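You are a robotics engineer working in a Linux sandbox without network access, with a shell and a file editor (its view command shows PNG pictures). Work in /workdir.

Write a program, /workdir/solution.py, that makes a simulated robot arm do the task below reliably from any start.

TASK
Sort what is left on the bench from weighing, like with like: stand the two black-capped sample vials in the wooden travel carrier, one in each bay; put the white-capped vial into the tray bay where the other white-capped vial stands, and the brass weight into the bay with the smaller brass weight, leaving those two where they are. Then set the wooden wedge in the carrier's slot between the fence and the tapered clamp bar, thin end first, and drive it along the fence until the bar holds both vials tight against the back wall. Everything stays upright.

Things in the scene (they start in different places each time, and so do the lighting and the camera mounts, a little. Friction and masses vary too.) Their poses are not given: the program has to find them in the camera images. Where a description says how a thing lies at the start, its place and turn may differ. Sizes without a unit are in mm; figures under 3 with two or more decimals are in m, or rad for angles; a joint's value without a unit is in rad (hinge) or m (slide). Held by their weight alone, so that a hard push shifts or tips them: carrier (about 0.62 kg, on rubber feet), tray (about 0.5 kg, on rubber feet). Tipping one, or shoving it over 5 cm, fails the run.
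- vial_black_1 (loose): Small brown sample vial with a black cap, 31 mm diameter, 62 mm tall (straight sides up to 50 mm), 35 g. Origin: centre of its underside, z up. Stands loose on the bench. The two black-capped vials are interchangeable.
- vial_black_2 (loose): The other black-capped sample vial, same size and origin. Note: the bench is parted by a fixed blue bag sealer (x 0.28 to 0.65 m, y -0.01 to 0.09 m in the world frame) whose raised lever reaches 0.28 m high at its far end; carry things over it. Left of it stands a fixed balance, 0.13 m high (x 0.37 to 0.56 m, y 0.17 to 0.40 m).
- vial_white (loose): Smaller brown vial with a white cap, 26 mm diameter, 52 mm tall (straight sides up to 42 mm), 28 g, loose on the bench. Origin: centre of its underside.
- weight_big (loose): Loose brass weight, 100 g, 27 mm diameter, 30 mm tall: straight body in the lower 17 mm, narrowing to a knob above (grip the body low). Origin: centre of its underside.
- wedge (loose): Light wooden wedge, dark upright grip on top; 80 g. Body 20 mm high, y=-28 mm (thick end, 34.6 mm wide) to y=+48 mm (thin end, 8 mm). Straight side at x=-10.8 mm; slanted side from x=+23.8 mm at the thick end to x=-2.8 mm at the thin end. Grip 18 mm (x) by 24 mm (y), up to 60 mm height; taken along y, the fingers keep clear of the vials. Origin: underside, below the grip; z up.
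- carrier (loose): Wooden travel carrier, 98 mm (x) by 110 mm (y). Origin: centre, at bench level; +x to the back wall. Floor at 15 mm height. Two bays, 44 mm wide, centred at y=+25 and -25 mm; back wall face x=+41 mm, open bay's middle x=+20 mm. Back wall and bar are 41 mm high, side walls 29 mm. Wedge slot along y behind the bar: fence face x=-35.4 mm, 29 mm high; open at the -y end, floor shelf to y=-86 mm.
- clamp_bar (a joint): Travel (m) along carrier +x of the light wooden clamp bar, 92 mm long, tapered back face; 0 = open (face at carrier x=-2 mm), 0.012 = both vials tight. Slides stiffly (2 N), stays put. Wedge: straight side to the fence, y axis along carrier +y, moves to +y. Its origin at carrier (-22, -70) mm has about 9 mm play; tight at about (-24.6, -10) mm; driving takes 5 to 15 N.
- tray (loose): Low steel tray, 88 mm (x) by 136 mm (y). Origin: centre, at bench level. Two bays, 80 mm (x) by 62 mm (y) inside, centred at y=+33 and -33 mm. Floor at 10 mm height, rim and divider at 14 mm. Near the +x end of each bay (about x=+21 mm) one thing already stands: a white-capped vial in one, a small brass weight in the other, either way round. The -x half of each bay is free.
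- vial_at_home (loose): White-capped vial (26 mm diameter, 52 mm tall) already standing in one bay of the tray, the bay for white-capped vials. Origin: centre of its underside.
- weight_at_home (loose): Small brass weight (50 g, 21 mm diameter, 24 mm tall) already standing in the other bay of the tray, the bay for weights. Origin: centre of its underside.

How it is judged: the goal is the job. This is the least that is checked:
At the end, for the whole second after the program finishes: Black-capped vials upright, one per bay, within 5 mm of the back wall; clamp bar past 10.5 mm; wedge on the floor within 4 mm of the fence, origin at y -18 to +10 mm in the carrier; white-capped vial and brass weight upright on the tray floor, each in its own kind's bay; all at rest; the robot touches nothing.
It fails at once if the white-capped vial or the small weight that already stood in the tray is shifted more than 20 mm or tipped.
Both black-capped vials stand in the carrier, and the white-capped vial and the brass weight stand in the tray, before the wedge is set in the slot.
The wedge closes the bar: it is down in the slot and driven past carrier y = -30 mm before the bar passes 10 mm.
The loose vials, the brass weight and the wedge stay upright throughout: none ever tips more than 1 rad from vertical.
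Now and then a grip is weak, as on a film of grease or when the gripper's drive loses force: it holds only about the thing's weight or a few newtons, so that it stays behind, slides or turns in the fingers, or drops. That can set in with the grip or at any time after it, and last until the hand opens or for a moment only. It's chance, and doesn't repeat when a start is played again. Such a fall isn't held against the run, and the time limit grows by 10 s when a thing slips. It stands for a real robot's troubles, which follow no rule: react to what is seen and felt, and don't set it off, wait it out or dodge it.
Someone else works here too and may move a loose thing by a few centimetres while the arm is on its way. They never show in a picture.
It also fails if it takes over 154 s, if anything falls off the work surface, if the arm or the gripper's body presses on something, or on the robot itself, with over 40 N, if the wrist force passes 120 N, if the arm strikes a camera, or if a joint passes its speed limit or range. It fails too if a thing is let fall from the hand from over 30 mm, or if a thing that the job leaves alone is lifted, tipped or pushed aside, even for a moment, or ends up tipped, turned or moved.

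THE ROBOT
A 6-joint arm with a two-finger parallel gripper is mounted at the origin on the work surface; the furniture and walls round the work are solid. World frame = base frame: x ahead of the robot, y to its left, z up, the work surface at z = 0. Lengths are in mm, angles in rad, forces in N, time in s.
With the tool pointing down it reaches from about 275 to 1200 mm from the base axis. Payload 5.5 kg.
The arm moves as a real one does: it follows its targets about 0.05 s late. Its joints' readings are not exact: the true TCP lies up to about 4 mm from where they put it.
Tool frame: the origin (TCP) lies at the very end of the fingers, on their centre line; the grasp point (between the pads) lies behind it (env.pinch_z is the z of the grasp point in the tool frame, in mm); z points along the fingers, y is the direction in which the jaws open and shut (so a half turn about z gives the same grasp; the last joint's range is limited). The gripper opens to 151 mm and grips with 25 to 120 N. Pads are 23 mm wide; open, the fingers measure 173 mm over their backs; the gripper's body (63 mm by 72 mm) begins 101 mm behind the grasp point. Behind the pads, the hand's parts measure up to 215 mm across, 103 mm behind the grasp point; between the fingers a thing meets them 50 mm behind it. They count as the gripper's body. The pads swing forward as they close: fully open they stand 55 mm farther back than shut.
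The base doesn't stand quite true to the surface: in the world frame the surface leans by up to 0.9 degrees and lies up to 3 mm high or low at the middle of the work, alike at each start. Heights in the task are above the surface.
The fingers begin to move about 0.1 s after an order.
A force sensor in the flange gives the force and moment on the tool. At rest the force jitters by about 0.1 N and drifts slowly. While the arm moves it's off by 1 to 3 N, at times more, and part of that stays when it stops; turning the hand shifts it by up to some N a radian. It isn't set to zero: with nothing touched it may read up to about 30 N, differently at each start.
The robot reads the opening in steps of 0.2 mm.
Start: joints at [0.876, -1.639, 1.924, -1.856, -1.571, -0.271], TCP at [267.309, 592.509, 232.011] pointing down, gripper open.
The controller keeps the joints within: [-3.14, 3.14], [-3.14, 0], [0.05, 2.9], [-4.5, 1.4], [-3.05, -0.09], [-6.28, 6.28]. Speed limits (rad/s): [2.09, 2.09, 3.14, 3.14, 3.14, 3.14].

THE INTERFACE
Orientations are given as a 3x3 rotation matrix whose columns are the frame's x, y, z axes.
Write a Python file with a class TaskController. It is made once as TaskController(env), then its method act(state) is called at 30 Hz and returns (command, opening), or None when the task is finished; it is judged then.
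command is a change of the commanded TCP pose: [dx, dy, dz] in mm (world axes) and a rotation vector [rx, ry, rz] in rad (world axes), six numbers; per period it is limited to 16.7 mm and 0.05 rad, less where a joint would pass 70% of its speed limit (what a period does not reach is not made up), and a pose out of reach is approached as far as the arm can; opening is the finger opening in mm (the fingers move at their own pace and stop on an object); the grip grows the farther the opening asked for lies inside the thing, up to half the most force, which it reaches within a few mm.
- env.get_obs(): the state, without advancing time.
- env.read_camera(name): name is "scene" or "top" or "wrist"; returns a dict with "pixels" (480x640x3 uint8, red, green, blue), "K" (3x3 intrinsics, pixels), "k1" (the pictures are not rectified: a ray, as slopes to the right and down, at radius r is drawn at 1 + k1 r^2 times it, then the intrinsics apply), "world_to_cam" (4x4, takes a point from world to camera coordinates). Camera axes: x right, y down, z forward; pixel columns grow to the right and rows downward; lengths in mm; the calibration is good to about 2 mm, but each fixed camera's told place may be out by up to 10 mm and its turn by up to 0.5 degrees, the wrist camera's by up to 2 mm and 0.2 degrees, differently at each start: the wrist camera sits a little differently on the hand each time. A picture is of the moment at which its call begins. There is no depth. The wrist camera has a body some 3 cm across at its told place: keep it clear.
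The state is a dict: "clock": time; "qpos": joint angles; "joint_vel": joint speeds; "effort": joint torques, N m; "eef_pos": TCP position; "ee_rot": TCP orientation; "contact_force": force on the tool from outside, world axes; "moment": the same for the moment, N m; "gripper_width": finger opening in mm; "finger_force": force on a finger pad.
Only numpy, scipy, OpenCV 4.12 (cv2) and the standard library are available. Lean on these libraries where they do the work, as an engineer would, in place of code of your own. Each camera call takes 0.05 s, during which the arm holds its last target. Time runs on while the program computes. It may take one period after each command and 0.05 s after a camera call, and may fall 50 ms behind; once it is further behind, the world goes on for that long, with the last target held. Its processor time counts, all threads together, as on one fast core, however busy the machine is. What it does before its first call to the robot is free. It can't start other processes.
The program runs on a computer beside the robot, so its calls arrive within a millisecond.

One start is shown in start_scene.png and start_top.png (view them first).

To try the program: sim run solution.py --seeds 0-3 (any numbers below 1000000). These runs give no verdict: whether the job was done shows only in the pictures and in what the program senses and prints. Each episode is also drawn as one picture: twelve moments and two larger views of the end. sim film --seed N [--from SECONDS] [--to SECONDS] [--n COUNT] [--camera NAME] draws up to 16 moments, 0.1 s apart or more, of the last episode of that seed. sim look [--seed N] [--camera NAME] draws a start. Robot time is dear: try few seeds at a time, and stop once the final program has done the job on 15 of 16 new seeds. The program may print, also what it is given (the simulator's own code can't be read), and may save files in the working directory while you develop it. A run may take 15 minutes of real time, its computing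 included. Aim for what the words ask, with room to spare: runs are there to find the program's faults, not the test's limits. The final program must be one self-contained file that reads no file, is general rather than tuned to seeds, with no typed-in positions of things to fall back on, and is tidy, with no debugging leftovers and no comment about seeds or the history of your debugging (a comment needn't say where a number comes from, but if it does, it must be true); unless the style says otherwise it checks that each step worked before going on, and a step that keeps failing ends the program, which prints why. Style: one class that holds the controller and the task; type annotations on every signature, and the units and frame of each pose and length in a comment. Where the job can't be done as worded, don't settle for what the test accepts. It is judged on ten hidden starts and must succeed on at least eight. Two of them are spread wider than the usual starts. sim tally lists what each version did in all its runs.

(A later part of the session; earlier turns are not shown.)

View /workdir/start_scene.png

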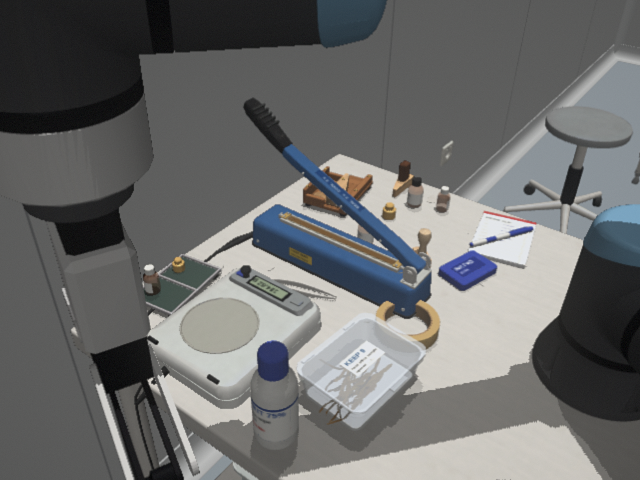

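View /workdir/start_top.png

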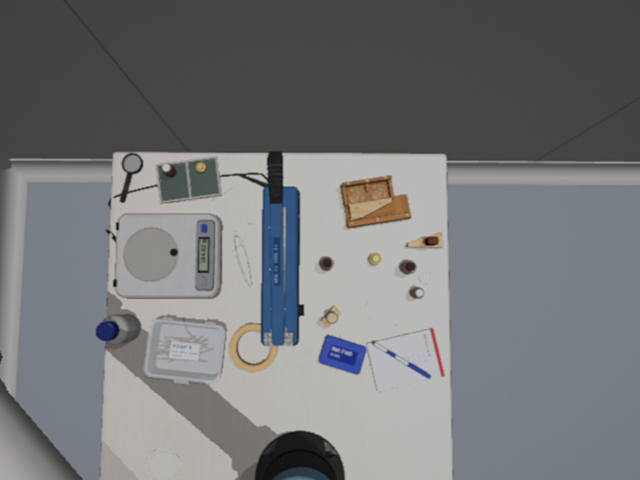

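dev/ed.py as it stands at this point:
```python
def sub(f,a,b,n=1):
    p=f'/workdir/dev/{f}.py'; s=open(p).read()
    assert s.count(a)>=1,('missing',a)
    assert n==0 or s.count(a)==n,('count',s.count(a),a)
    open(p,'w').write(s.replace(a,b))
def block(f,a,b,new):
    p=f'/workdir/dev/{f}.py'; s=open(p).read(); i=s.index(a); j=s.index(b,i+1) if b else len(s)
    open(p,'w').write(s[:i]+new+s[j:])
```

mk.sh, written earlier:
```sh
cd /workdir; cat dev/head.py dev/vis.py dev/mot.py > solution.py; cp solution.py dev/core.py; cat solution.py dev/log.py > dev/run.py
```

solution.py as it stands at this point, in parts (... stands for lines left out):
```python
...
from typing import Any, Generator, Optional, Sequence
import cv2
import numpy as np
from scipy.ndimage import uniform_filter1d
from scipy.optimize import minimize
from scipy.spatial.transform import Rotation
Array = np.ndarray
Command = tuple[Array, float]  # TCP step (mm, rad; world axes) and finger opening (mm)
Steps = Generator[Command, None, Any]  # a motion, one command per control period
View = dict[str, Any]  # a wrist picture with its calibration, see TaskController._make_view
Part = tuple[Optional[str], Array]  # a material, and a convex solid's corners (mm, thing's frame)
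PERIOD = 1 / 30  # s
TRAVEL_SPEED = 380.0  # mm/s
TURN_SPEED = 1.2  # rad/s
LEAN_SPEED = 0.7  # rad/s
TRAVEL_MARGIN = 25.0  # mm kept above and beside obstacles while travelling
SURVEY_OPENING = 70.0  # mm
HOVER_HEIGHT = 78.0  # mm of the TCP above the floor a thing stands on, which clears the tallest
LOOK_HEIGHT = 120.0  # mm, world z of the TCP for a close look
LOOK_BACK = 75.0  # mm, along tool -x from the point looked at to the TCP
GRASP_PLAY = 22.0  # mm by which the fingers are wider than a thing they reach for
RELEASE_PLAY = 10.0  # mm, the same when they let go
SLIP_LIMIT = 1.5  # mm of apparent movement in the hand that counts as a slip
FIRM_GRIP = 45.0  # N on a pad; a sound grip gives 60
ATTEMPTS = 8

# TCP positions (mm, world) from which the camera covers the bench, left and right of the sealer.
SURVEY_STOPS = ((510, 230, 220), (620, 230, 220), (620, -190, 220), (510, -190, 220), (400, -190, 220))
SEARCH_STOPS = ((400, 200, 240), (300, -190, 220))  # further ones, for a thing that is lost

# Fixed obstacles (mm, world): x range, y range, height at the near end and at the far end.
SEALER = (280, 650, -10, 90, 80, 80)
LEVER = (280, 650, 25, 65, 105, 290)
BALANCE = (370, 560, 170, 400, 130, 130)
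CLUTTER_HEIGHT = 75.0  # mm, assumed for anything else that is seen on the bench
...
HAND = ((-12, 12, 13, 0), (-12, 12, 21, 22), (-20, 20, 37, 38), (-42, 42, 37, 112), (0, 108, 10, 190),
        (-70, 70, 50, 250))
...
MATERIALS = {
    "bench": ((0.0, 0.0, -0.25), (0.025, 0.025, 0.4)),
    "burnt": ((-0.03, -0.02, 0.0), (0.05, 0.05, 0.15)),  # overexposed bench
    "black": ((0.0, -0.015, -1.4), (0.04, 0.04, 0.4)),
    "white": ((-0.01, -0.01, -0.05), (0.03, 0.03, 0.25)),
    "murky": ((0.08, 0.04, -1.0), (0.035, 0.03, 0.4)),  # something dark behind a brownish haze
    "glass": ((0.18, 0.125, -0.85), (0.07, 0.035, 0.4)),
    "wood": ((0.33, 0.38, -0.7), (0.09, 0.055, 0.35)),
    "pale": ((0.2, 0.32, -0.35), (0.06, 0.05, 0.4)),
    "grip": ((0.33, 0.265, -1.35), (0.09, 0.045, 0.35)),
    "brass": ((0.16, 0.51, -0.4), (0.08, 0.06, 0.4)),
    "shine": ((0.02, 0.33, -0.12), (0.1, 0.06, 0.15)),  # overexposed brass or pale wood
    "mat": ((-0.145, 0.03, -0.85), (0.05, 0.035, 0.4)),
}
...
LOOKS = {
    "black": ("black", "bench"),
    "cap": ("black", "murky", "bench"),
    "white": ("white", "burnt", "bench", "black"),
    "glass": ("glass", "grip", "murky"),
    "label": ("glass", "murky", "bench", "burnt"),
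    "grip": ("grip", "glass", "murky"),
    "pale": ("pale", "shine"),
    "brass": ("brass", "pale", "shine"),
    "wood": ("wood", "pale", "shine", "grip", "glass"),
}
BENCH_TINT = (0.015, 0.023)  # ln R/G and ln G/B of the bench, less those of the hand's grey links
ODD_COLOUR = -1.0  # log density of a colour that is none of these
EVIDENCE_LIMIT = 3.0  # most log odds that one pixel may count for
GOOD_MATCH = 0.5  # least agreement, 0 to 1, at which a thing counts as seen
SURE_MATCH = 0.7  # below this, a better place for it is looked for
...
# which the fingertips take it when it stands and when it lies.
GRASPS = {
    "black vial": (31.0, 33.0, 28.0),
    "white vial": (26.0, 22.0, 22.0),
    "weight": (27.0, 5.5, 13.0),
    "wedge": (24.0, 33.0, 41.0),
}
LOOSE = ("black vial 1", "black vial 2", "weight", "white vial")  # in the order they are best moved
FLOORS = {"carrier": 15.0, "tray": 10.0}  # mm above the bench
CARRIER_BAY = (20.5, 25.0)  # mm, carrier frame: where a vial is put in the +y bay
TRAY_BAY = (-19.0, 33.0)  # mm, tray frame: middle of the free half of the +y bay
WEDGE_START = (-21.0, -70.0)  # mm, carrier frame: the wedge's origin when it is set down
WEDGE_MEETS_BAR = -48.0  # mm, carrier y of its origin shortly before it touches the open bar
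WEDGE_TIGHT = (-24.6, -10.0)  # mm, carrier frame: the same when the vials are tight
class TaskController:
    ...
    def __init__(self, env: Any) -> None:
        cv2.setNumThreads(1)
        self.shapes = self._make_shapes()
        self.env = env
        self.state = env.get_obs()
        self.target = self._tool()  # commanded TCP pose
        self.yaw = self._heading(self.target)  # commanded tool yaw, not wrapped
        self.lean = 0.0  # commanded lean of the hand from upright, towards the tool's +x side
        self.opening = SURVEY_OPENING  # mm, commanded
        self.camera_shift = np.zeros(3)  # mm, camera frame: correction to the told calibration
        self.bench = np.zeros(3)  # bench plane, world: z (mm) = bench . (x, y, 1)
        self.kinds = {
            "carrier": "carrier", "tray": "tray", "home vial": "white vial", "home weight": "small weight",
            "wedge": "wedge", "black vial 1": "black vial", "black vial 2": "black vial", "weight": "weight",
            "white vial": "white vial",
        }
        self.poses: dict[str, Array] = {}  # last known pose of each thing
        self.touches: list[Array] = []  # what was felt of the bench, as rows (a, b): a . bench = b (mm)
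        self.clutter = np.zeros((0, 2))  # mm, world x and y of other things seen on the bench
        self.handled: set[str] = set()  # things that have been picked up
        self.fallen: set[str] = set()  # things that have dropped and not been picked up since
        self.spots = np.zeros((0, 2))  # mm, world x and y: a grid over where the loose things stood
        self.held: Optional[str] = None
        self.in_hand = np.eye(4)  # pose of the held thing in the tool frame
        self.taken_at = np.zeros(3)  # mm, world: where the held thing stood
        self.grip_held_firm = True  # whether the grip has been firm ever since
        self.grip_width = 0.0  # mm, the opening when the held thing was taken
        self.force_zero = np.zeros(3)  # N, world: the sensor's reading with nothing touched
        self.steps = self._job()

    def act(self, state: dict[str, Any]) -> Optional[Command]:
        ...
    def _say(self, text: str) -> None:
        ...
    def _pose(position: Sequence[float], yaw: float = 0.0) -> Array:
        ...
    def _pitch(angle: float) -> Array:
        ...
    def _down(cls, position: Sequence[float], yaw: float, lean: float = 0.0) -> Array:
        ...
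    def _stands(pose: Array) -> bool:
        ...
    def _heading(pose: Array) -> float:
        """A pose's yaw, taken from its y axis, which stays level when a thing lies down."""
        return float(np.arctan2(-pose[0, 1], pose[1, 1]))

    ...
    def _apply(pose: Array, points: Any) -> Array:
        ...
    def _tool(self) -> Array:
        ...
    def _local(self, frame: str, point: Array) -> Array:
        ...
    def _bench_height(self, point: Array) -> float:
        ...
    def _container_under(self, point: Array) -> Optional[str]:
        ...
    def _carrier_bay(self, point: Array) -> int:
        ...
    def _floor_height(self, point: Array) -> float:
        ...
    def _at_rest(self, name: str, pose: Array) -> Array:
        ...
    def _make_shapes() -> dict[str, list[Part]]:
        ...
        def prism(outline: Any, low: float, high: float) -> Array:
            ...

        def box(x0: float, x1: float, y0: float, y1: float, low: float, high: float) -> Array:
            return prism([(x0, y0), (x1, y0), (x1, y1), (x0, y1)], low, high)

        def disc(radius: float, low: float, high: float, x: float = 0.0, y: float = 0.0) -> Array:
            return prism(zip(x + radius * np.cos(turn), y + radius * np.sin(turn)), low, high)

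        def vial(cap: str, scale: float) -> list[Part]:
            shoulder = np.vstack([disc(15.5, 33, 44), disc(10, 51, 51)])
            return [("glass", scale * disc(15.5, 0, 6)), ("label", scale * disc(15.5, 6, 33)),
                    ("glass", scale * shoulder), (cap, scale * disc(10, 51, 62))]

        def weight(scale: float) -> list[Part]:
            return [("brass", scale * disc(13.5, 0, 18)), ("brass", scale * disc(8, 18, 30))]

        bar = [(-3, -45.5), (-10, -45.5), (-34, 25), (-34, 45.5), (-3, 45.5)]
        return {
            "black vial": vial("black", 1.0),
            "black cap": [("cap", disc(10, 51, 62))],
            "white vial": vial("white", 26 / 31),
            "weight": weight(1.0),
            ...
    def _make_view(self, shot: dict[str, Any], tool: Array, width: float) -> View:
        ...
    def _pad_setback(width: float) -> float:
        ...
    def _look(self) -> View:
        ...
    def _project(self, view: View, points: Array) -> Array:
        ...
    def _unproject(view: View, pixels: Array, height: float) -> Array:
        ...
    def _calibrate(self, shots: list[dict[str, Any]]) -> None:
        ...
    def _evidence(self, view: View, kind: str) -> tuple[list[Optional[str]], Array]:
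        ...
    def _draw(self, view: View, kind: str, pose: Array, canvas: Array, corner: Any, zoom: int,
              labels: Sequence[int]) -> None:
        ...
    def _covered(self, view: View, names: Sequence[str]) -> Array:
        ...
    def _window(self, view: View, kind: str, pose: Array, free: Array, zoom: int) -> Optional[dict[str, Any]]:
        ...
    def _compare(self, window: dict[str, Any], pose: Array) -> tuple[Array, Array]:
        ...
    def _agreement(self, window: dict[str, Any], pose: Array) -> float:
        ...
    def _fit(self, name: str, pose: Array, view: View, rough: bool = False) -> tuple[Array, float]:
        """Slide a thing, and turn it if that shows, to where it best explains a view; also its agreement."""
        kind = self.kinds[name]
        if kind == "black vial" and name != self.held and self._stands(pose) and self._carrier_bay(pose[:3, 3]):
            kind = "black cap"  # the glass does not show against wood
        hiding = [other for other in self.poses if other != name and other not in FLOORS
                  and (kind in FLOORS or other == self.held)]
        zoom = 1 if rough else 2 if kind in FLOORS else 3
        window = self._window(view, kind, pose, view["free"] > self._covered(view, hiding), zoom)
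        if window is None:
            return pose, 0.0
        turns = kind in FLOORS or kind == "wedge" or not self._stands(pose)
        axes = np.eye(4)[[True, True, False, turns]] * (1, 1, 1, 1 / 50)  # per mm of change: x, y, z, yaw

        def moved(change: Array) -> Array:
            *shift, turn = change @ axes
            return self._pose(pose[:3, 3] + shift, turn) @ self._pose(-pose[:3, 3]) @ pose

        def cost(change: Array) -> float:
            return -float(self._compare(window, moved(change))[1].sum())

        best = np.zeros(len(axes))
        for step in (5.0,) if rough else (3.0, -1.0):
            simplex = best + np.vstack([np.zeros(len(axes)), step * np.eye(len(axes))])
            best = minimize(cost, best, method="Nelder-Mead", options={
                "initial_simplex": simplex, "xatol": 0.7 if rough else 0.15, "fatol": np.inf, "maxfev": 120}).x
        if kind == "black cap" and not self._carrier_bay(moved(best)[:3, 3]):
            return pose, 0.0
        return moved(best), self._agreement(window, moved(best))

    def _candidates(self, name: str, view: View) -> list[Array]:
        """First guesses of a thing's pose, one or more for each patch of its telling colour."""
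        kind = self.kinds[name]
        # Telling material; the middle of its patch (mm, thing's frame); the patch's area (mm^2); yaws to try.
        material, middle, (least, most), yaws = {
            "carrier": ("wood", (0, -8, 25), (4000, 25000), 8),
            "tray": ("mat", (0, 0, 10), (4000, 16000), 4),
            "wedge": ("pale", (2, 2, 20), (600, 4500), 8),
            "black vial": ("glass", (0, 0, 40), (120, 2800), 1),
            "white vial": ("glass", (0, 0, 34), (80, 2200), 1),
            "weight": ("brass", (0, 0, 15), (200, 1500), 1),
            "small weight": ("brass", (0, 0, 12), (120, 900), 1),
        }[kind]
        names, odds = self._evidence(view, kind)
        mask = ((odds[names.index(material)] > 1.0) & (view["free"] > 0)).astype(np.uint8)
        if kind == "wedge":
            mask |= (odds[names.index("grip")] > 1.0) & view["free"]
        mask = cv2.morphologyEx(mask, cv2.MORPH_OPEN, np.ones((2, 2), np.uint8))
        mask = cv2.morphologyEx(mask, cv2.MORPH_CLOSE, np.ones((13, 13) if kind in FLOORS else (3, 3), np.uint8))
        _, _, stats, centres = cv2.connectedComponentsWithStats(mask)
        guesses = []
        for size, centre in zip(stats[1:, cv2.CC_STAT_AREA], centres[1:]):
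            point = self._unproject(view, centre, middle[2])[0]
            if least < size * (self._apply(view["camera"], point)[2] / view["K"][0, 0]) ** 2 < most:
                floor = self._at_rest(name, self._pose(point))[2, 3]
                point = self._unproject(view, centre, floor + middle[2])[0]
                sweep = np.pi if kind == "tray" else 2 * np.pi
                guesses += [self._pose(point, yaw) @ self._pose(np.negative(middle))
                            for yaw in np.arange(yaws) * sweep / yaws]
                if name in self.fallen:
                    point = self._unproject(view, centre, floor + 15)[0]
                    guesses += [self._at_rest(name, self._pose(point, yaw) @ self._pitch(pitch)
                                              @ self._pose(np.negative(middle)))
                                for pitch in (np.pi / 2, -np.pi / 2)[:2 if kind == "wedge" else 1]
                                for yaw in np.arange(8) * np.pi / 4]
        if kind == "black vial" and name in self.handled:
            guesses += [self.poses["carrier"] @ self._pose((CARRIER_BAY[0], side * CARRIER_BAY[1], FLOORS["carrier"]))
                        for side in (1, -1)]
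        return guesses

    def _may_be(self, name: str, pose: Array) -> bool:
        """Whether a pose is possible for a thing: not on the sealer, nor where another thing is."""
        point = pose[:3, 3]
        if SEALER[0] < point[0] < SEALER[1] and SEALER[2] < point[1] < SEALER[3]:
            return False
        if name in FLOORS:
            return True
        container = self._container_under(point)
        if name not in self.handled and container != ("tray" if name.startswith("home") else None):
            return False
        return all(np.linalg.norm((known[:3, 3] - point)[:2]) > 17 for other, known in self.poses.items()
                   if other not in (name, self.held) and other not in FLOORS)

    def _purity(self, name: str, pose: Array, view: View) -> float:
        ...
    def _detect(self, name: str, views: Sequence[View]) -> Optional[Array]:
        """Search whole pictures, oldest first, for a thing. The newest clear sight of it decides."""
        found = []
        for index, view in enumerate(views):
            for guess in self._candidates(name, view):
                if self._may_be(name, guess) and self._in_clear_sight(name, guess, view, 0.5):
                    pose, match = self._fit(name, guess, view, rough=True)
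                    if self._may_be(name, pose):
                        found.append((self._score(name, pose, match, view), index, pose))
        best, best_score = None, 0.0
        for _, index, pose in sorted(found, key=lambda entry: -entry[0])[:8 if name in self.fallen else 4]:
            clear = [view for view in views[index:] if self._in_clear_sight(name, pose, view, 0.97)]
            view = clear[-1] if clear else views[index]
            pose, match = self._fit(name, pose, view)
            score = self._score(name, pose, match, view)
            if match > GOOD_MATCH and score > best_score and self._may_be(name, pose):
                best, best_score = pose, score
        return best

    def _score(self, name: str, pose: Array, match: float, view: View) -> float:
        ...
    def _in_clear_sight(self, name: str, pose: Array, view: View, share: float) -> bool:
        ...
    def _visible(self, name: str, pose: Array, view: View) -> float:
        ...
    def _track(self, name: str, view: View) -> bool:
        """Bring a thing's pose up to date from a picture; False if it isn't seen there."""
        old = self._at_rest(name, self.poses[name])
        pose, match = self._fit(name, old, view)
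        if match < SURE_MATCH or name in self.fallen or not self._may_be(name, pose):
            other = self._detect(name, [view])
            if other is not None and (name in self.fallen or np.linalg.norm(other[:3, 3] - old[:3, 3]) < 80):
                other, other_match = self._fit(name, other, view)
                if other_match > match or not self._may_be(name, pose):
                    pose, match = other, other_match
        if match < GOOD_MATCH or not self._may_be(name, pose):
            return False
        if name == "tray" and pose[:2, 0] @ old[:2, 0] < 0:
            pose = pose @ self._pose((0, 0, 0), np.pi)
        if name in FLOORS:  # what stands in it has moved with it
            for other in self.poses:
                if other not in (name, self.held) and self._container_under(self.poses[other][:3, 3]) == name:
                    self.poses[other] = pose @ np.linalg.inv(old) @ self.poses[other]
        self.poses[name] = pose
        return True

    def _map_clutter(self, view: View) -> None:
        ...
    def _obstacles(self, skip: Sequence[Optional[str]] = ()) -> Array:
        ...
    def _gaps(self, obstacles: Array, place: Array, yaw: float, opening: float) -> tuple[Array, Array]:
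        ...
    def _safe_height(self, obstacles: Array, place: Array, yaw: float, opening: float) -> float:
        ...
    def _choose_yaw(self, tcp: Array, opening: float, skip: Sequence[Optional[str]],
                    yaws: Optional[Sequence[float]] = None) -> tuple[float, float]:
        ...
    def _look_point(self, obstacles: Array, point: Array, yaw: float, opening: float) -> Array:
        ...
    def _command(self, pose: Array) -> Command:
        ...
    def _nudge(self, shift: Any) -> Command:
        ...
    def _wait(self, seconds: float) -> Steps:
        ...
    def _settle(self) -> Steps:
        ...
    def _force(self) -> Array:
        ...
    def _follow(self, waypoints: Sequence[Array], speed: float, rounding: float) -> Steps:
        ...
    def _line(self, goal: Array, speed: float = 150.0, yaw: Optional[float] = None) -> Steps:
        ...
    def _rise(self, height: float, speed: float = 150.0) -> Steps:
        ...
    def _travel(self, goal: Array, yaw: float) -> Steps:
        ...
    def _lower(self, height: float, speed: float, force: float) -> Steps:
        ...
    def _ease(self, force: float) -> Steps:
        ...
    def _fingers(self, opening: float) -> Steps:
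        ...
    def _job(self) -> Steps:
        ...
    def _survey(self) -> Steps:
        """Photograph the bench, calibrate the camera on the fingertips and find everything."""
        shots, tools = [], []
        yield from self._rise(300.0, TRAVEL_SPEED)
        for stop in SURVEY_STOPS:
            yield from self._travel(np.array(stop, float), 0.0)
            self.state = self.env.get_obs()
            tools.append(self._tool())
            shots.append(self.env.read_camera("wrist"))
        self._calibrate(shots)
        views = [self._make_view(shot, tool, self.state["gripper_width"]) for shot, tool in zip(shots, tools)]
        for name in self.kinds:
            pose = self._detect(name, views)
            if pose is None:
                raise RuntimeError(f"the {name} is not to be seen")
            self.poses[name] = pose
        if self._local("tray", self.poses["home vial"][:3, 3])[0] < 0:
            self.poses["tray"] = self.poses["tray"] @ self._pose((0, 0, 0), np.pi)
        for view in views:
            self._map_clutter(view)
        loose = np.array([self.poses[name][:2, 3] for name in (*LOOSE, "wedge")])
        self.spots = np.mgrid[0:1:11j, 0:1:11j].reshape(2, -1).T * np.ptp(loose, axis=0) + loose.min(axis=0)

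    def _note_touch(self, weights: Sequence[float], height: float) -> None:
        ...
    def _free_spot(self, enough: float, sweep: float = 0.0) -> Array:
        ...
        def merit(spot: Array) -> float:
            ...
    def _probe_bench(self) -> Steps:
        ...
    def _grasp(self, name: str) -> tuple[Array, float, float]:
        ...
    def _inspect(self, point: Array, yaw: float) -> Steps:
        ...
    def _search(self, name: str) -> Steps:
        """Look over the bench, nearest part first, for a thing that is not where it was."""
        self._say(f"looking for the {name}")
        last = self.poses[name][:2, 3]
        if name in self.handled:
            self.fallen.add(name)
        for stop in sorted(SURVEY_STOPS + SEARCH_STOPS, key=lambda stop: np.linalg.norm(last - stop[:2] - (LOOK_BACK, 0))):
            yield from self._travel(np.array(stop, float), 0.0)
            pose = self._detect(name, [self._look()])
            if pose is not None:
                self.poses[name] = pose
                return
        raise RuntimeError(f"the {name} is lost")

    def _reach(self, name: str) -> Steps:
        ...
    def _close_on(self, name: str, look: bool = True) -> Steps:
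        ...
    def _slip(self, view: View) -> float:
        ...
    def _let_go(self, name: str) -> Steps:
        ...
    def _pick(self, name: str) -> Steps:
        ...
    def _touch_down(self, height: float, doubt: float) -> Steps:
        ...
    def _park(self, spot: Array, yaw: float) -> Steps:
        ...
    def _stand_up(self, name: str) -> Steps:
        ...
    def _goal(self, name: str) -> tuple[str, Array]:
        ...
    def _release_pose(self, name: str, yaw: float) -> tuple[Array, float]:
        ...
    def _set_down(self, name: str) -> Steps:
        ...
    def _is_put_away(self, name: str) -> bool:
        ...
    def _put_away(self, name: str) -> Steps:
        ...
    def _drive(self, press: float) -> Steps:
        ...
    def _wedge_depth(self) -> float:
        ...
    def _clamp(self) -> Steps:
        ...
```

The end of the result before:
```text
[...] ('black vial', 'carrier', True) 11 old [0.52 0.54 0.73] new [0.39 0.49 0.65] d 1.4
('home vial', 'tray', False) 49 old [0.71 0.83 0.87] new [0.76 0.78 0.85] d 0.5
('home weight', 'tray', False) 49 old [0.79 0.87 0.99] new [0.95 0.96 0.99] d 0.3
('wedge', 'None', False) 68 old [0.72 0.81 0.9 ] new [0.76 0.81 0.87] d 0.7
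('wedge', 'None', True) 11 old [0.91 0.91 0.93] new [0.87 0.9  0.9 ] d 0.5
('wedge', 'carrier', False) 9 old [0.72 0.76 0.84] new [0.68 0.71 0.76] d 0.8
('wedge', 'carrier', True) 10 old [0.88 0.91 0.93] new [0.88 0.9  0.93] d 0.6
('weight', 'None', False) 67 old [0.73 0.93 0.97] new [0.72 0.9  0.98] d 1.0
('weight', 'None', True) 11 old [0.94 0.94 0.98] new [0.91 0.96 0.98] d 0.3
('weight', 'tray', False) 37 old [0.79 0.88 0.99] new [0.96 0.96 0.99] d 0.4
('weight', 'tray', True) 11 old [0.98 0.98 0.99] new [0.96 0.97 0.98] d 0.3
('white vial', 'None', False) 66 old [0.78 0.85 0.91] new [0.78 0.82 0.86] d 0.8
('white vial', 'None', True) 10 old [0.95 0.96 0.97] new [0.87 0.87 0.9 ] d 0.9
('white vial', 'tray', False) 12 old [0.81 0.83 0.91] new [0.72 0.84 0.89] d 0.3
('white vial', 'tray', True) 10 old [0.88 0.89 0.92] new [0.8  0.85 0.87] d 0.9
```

```bash
cd /workdir/dev; python3 - <<'E'
from ed import *
sub('head','''            return [("glass", scale * disc(15.5, 0, 6)), ("label", scale * disc(15.5, 6, 33)),
                    ("glass", scale * shoulder), (cap, scale * disc(10, 51, 62))]''','''            foot = [("glass", scale * disc(15.5, 0, 7))] if lying else []  # too faint from above to count
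            return [("label", scale * disc(15.5, 0, 33)), *foot, ("glass", scale * shoulder),
                    (cap, scale * disc(10, 51, 62))]''')
sub('head','def vial(cap: str, scale: float)','def vial(cap: str, scale: float, lying: bool = False)')
sub('head','''            "weight": weight(1.0),''','''            "lying black vial": vial("black", 1.0, lying=True),
            "lying white vial": vial("white", 26 / 31, lying=True),
            "weight": weight(1.0),''')
sub('vis','''        if kind == "black vial" and name != self.held and self._stands(pose) and''','''        if kind.endswith("vial") and not self._stands(pose):
            kind = "lying " + kind
        elif kind == "black vial" and name != self.held and''')
sub('head','(510, -190, 220), (400, -190, 220))','(495, -190, 220), (370, -190, 220))')
sub('head','((400, 200, 240), (300, -190, 220))','((400, 200, 240), (430, -130, 160), (560, -130, 160))')
sub('mot','''            if pose is None:
                raise RuntimeError(f"the {name} is not to be seen")
            self.poses[name] = pose
''','''            if pose is None:
                yield from self._search(name)
            else:
                self.poses[name] = pose
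''')
sub('mot','last = self.poses[name][:2, 3]','last = self.poses.get(name, self.target)[:2, 3]')
sub('mot','the {name} is lost','the {name} is nowhere to be seen')
E
cat > drop.py <<'E'
_Log = TaskController
class TaskController(_Log):
    def __init__(s, env):
        super().__init__(env); s.t0=None; s.tag=f'D{s.tag}'; s.fin=False
    def _job(s):
        yield from s._survey(); yield from s._probe_bench()
        if NAME=='wedge':
            for _ in range(6):
                if (yield from s._pick('wedge')):
                    if s.fin: yield from s._park(s._free_spot(70),s.yaw); yield from s._let_go('wedge'); s._say('ok'); return
                    yield from s._set_down('wedge'); yield from s._let_go('wedge'); s.fin=True
            return
        for _ in range(6):
            yield from s._put_away(NAME)
            if s._is_put_away(NAME): return
    def act(s, st):
        r=super().act(st)
        if s.held==NAME and s.t0 is None and s.grip_held_firm: s.t0=st['clock']
        if r is not None and s.t0 and DELAY<st['clock']-s.t0<DELAY+.2: r=(r[0],40.)
        return r
E
cat >> mk.sh <<'E'
if [ -n "$1" ]; then (cat dev/run.py; echo "NAME='$1'; DELAY=$2"; cat dev/drop.py) > dev/rund.py; fi
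E
cd ..; sh dev/mk.sh "black vial 1" 2.2;  sim run dev/rund.py --seeds 0,5 | cut -c1-200
```

```text
seed 0: ran (42.23 s, 4.41 s of it while the program computed)
  peaks (forces smoothed over 0.04 s; joint_speed as a share of its limit): {'wrist_N': 29.85, 'joint_speed': 0.54}
  printed:
      20.5 s  looking for the carrier
      21.0 s  the black vial 1 has dropped
      24.5 s  looking for the black vial 1
      28.6 s  the black vial 1 has been moved
      29.7 s  looking for the black vial 1
      34.2 s  the black vial 1 has been moved
      37.6 s  the black vial 1 has been moved
      40.9 s  the black vial 1 has been moved
    weak {'black vial 1': (20.7, 2)}
    {'home vial': [23.8, -36.7], 'home weight': [23.7, 31.4], 'wedge': [-162.2, 213.7], 'black vial 1': [-150.7, 252.6], 'black vial 2': [-69.4, 159.6], 'weight': [-191.9, -274.7], 'white vial': [-248
    log D39022 [[474.0, -279.3, 1.0, -1.1]] [-0.   0.  -1.1]
seed 5: ran (60.98 s, 2.27 s of it while the program computed)
  peaks (forces smoothed over 0.04 s; joint_speed as a share of its limit): {'wrist_N': 30.64, 'joint_speed': 0.54}
  printed:
      20.1 s  the grip on the black vial 1 is weak
      30.5 s  looking for the carrier
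      34.3 s  looking for the carrier
      38.1 s  looking for the carrier
      41.9 s  looking for the carrier
      45.7 s  looking for the carrier
      49.5 s  looking for the carrier
      53.3 s  looking for the carrier
      57.1 s  looking for the carrier
    Stopped at 59.5 s: the carrier is not seen to stay in one place
    weak {'black vial 1': (19.5, 24)}
    {'home vial': [23.8, -35.4], 'home weight': [25.0, 35.6], 'wedge': [-46.3, -317.9], 'black vial 1': [-0.6, 22.5], 'black vial 2': [-164.5, -484.3], 'weight': [-201.1, 100.9], 'white vial': [-189.8
    log D13963 [[503.6, -200.3, 1.0, -0.4]] [-0.  -0.  -0.4]
seed 0 drawn, picture: /workdir/pics/film_27_0.png
seed 5 drawn, picture: /workdir/pics/film_27_5.png
2 run
```

```bash
cd /workdir; python3 dev/rv.py D13963 f 28 36; cp m.png m2.png; python3 dev/rv.py D39022 f 20 42 carrier,"black vial 1"; cp m.png m3.png;  python3 dev/rv.py D39022 s 20 35
```

View /workdir/m2.png

View /workdir/m3.png

View /workdir/m.png

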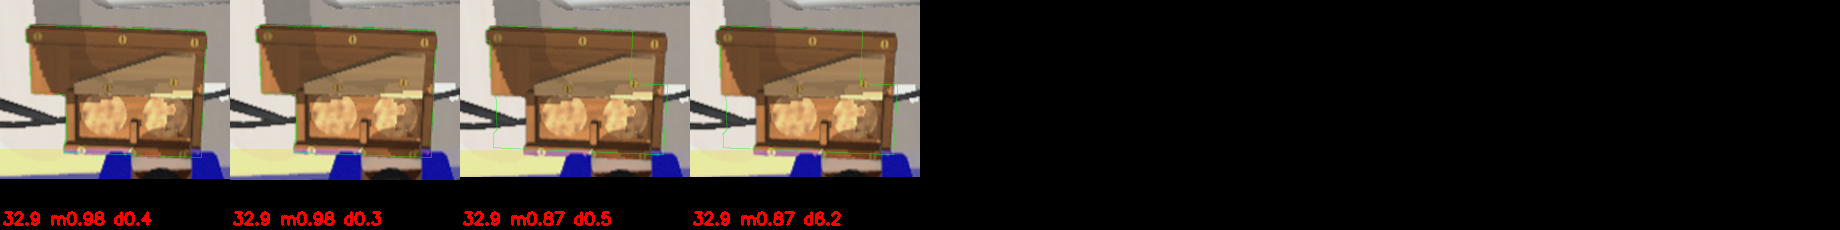

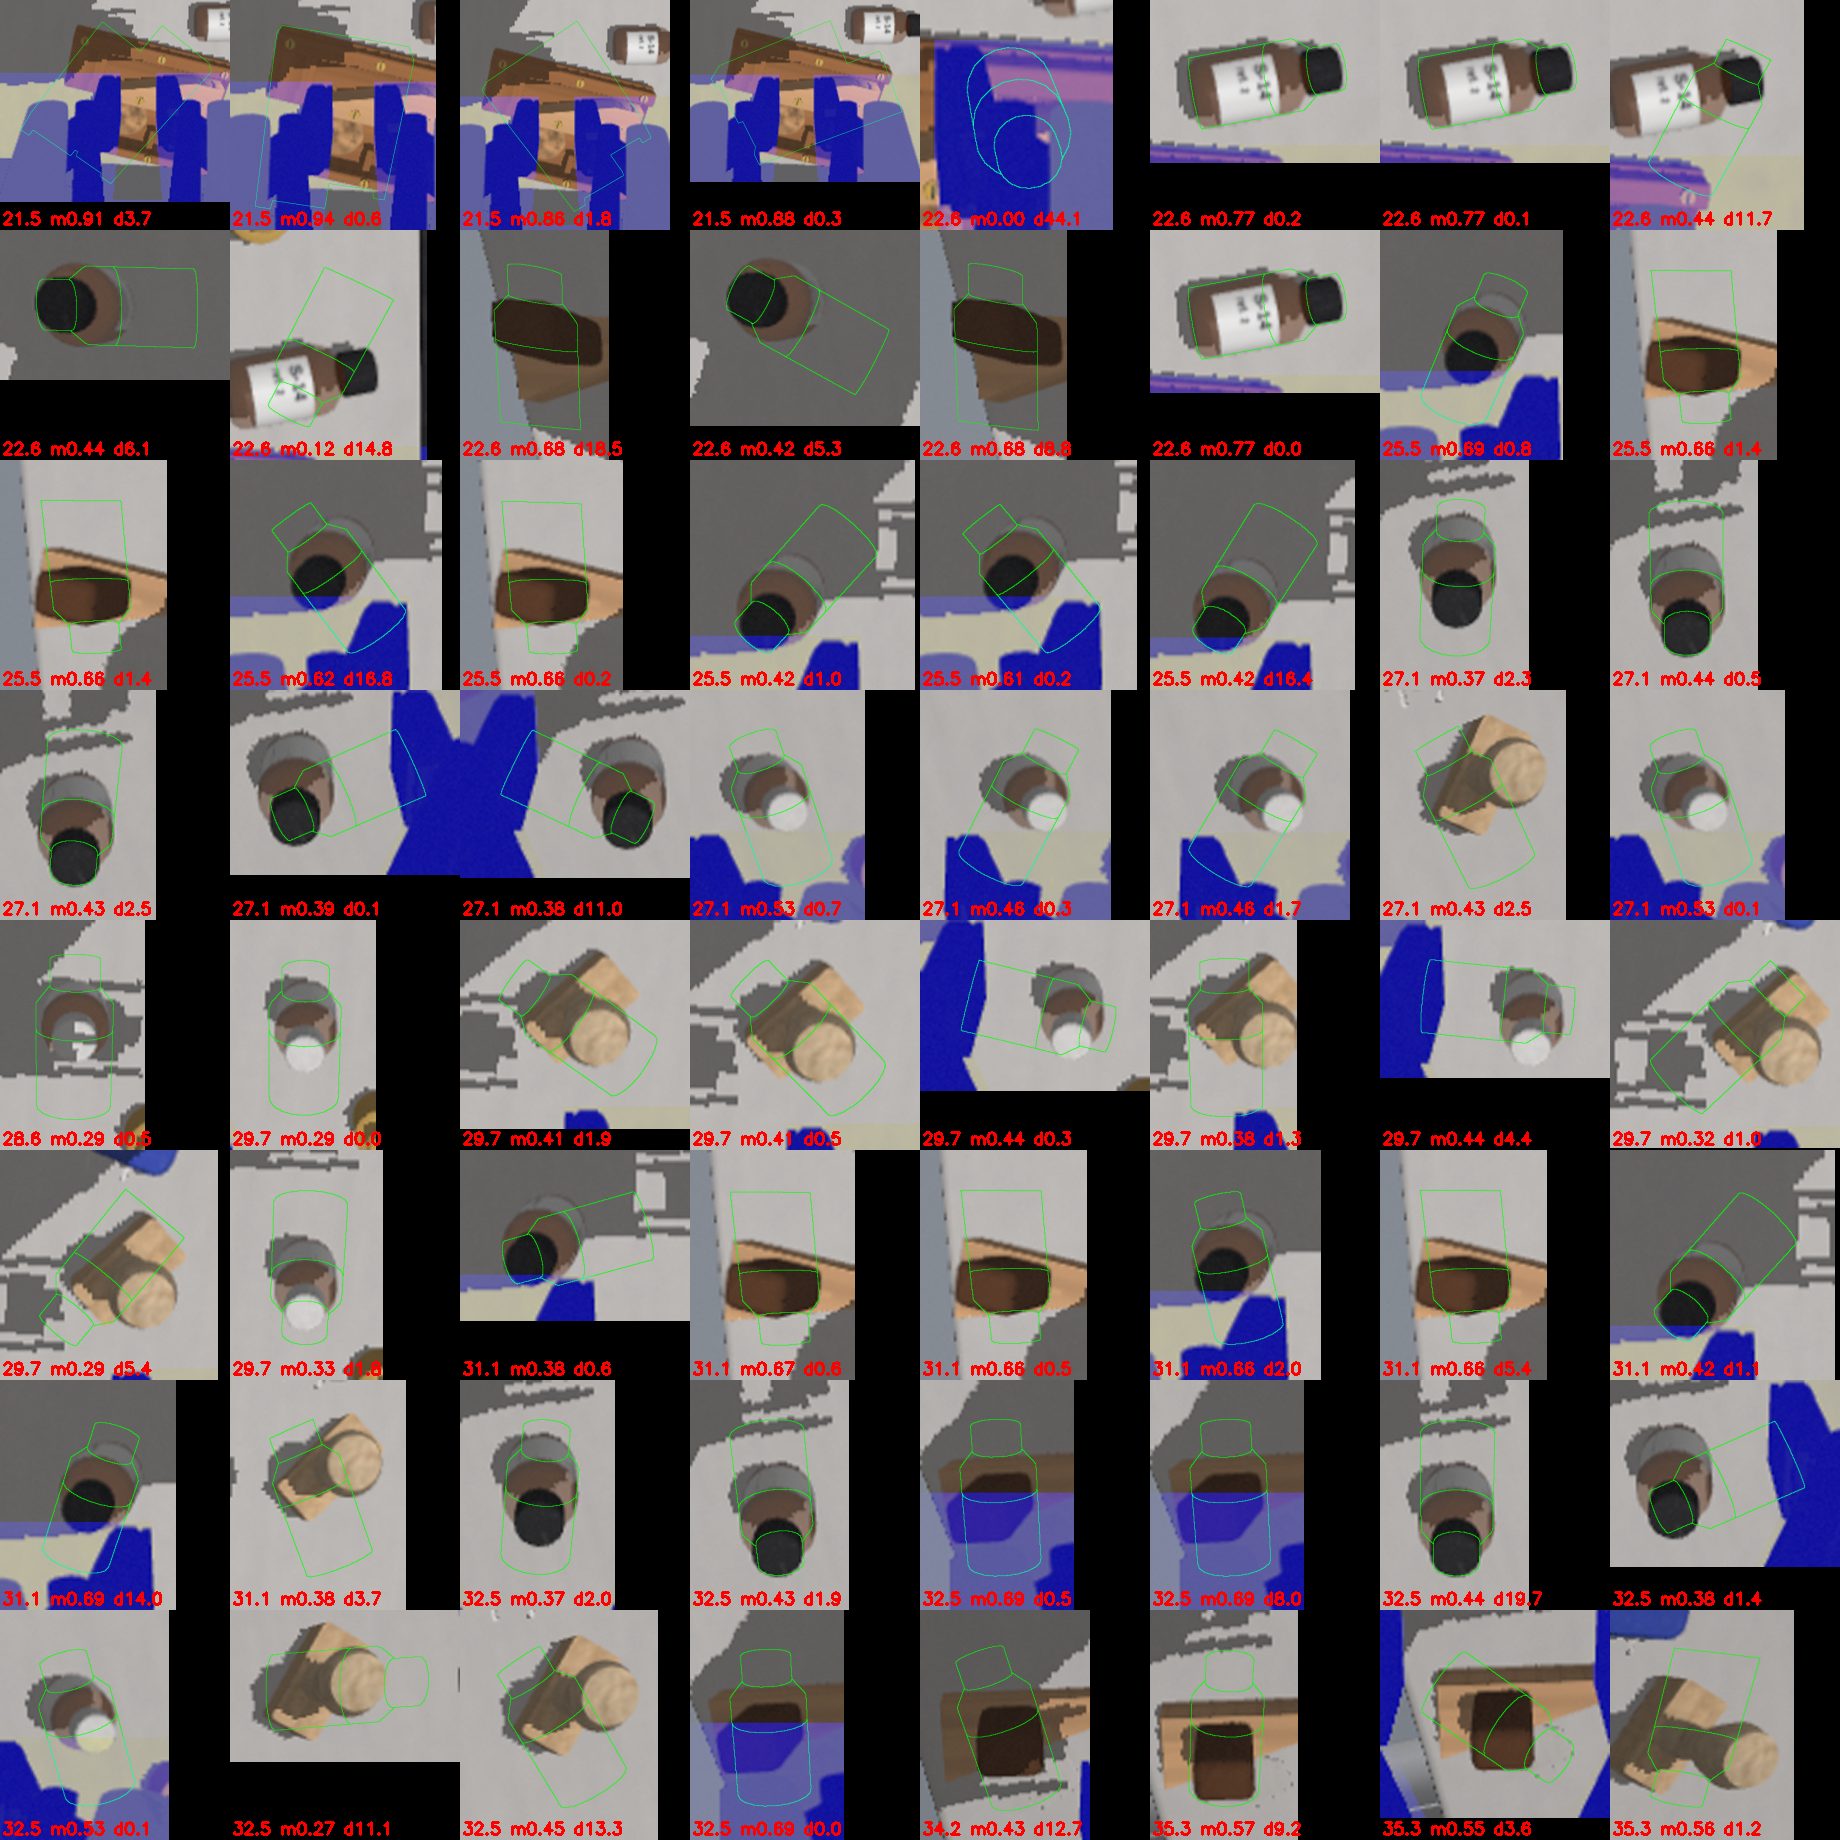

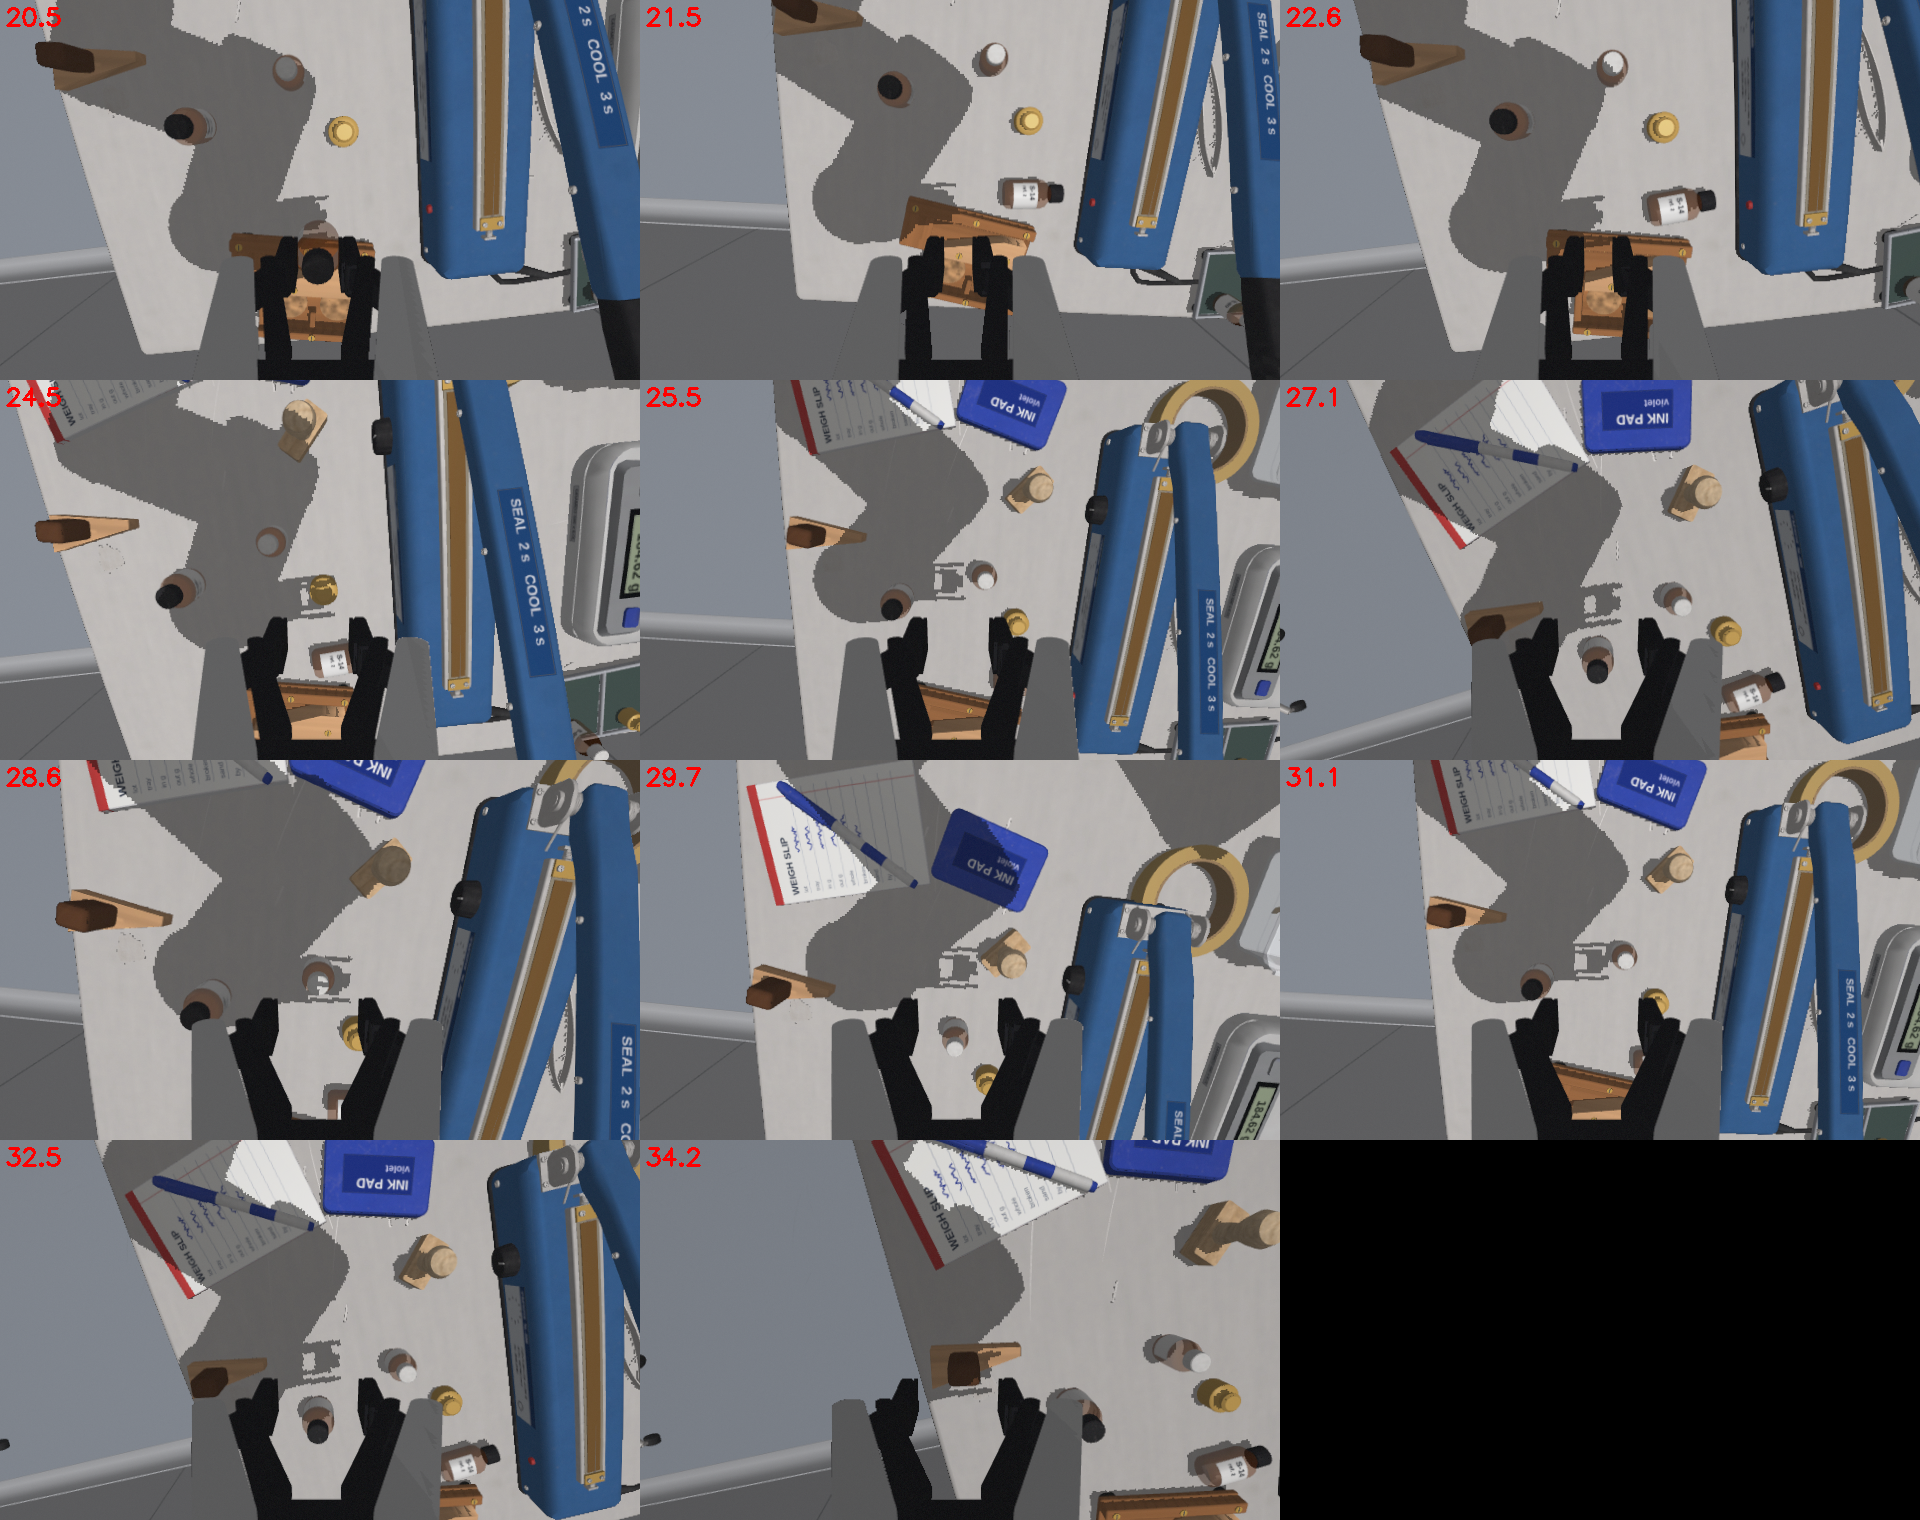

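```bash
cd /workdir/dev; python3 - <<'E'
from ed import *
sub('head','''        """A pose's yaw, taken from its y axis, which stays level when a thing lies down."""
        return float(np.arctan2(-pose[0, 1], pose[1, 1]))''','''        """A pose's yaw. For a lying thing it is taken from the y axis, which stays level."""
        return float(np.arctan2(pose[1, 0], pose[0, 0]) if abs(pose[2, 2]) > 0.7
                     else np.arctan2(-pose[0, 1], pose[1, 1]))''')
sub('vis','''and (kind in FLOORS or other == self.held)]''','''and (name in FLOORS or name in self.fallen or other == self.held)]''')
sub('vis','''        if name in FLOORS:
            return True
''','''        if name in FLOORS:
            return True
        if not self._stands(pose):
            point = self._apply(pose, (0, 0, GRASPS[self.kinds[name]][2]))
        if name in self.fallen and np.any(np.linalg.norm(self.first_clutter - point[:2], axis=1) < 12):
            return False
''')
sub('vis','not on the sealer, nor where another thing is.','not on the sealer, nor where something else is.')
sub('head','''        self.handled:''','''        self.first_clutter = self.clutter  # the same, before anything was handled
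        self.handled:''')
sub('mot','''        loose = np.array([self.poses[name][:2, 3] for name in (*LOOSE, "wedge")])
        self.spots''','''        self.first_clutter = self.clutter
        loose = np.array([self.poses[name][:2, 3] for name in (*LOOSE, "wedge")])
        self.spots''')
sub('vis','''            if match > GOOD_MATCH and score''','''            whole = name not in FLOORS or self._visible(name, pose, view) > 0.8
            if match > GOOD_MATCH + 0.1 * (name in self.fallen) and whole and score''')
E
cd ..; sh dev/mk.sh "black vial 1" 2.2;  sim run dev/rund.py --seeds 0,5 | cut -c1-200
```

```text
seed 0: ran (60.78 s, 2.84 s of it while the program computed)
  peaks (forces smoothed over 0.04 s; joint_speed as a share of its limit): {'wrist_N': 30.71, 'joint_speed': 0.44}
  printed:
      20.4 s  the black vial 1 has dropped
      30.2 s  the fingers did not get round the black vial 1
      37.4 s  the fingers did not get round the black vial 1
      44.5 s  the fingers did not get round the black vial 1
      51.7 s  the fingers did not get round the black vial 1
      58.8 s  the fingers did not get round the black vial 1
    weak {'black vial 1': (20.1, 2)}
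    {'home vial': [22.8, -36.7], 'home weight': [22.4, 31.4], 'wedge': [-195.3, -212.3], 'black vial 1': [-115.7, 13.4], 'black vial 2': [-148.1, -119.1], 'weight': [-191.4, -276.1], 'white vial': [-2
    log D39022 [[474.7, -277.8, 1.0, -1.1]] [ 0.   0.  -1.1]
seed 5: ran (72.1 s, 2.02 s of it while the program computed)
  peaks (forces smoothed over 0.04 s; joint_speed as a share of its limit): {'wrist_N': 22.88, 'joint_speed': 0.48}
  printed:
      21.4 s  the black vial 1 has dropped
      24.7 s  looking for the black vial 1
      37.0 s  standing the black vial 1 up
      70.7 s  the black vial 1 stands in its bay
    weak {'black vial 1': (21.1, 4)}
    {'home vial': [24.8, -33.4], 'home weight': [24.5, 35.1], 'wedge': [-52.8, -328.2], 'black vial 1': [18.6, 24.9], 'black vial 2': [-164.0, -484.2], 'weight': [-201.0, 101.1], 'white vial': [-190.2
    log D13963 [[516.6, -200.1, 1.0, -0.1], [139.0, 400.6, 0.0, 5.3]] [ 4.  11.6  0.1]
seed 0 drawn, picture: /workdir/pics/film_29_0.png
seed 5 drawn, picture: /workdir/pics/film_29_5.png
2 run
```

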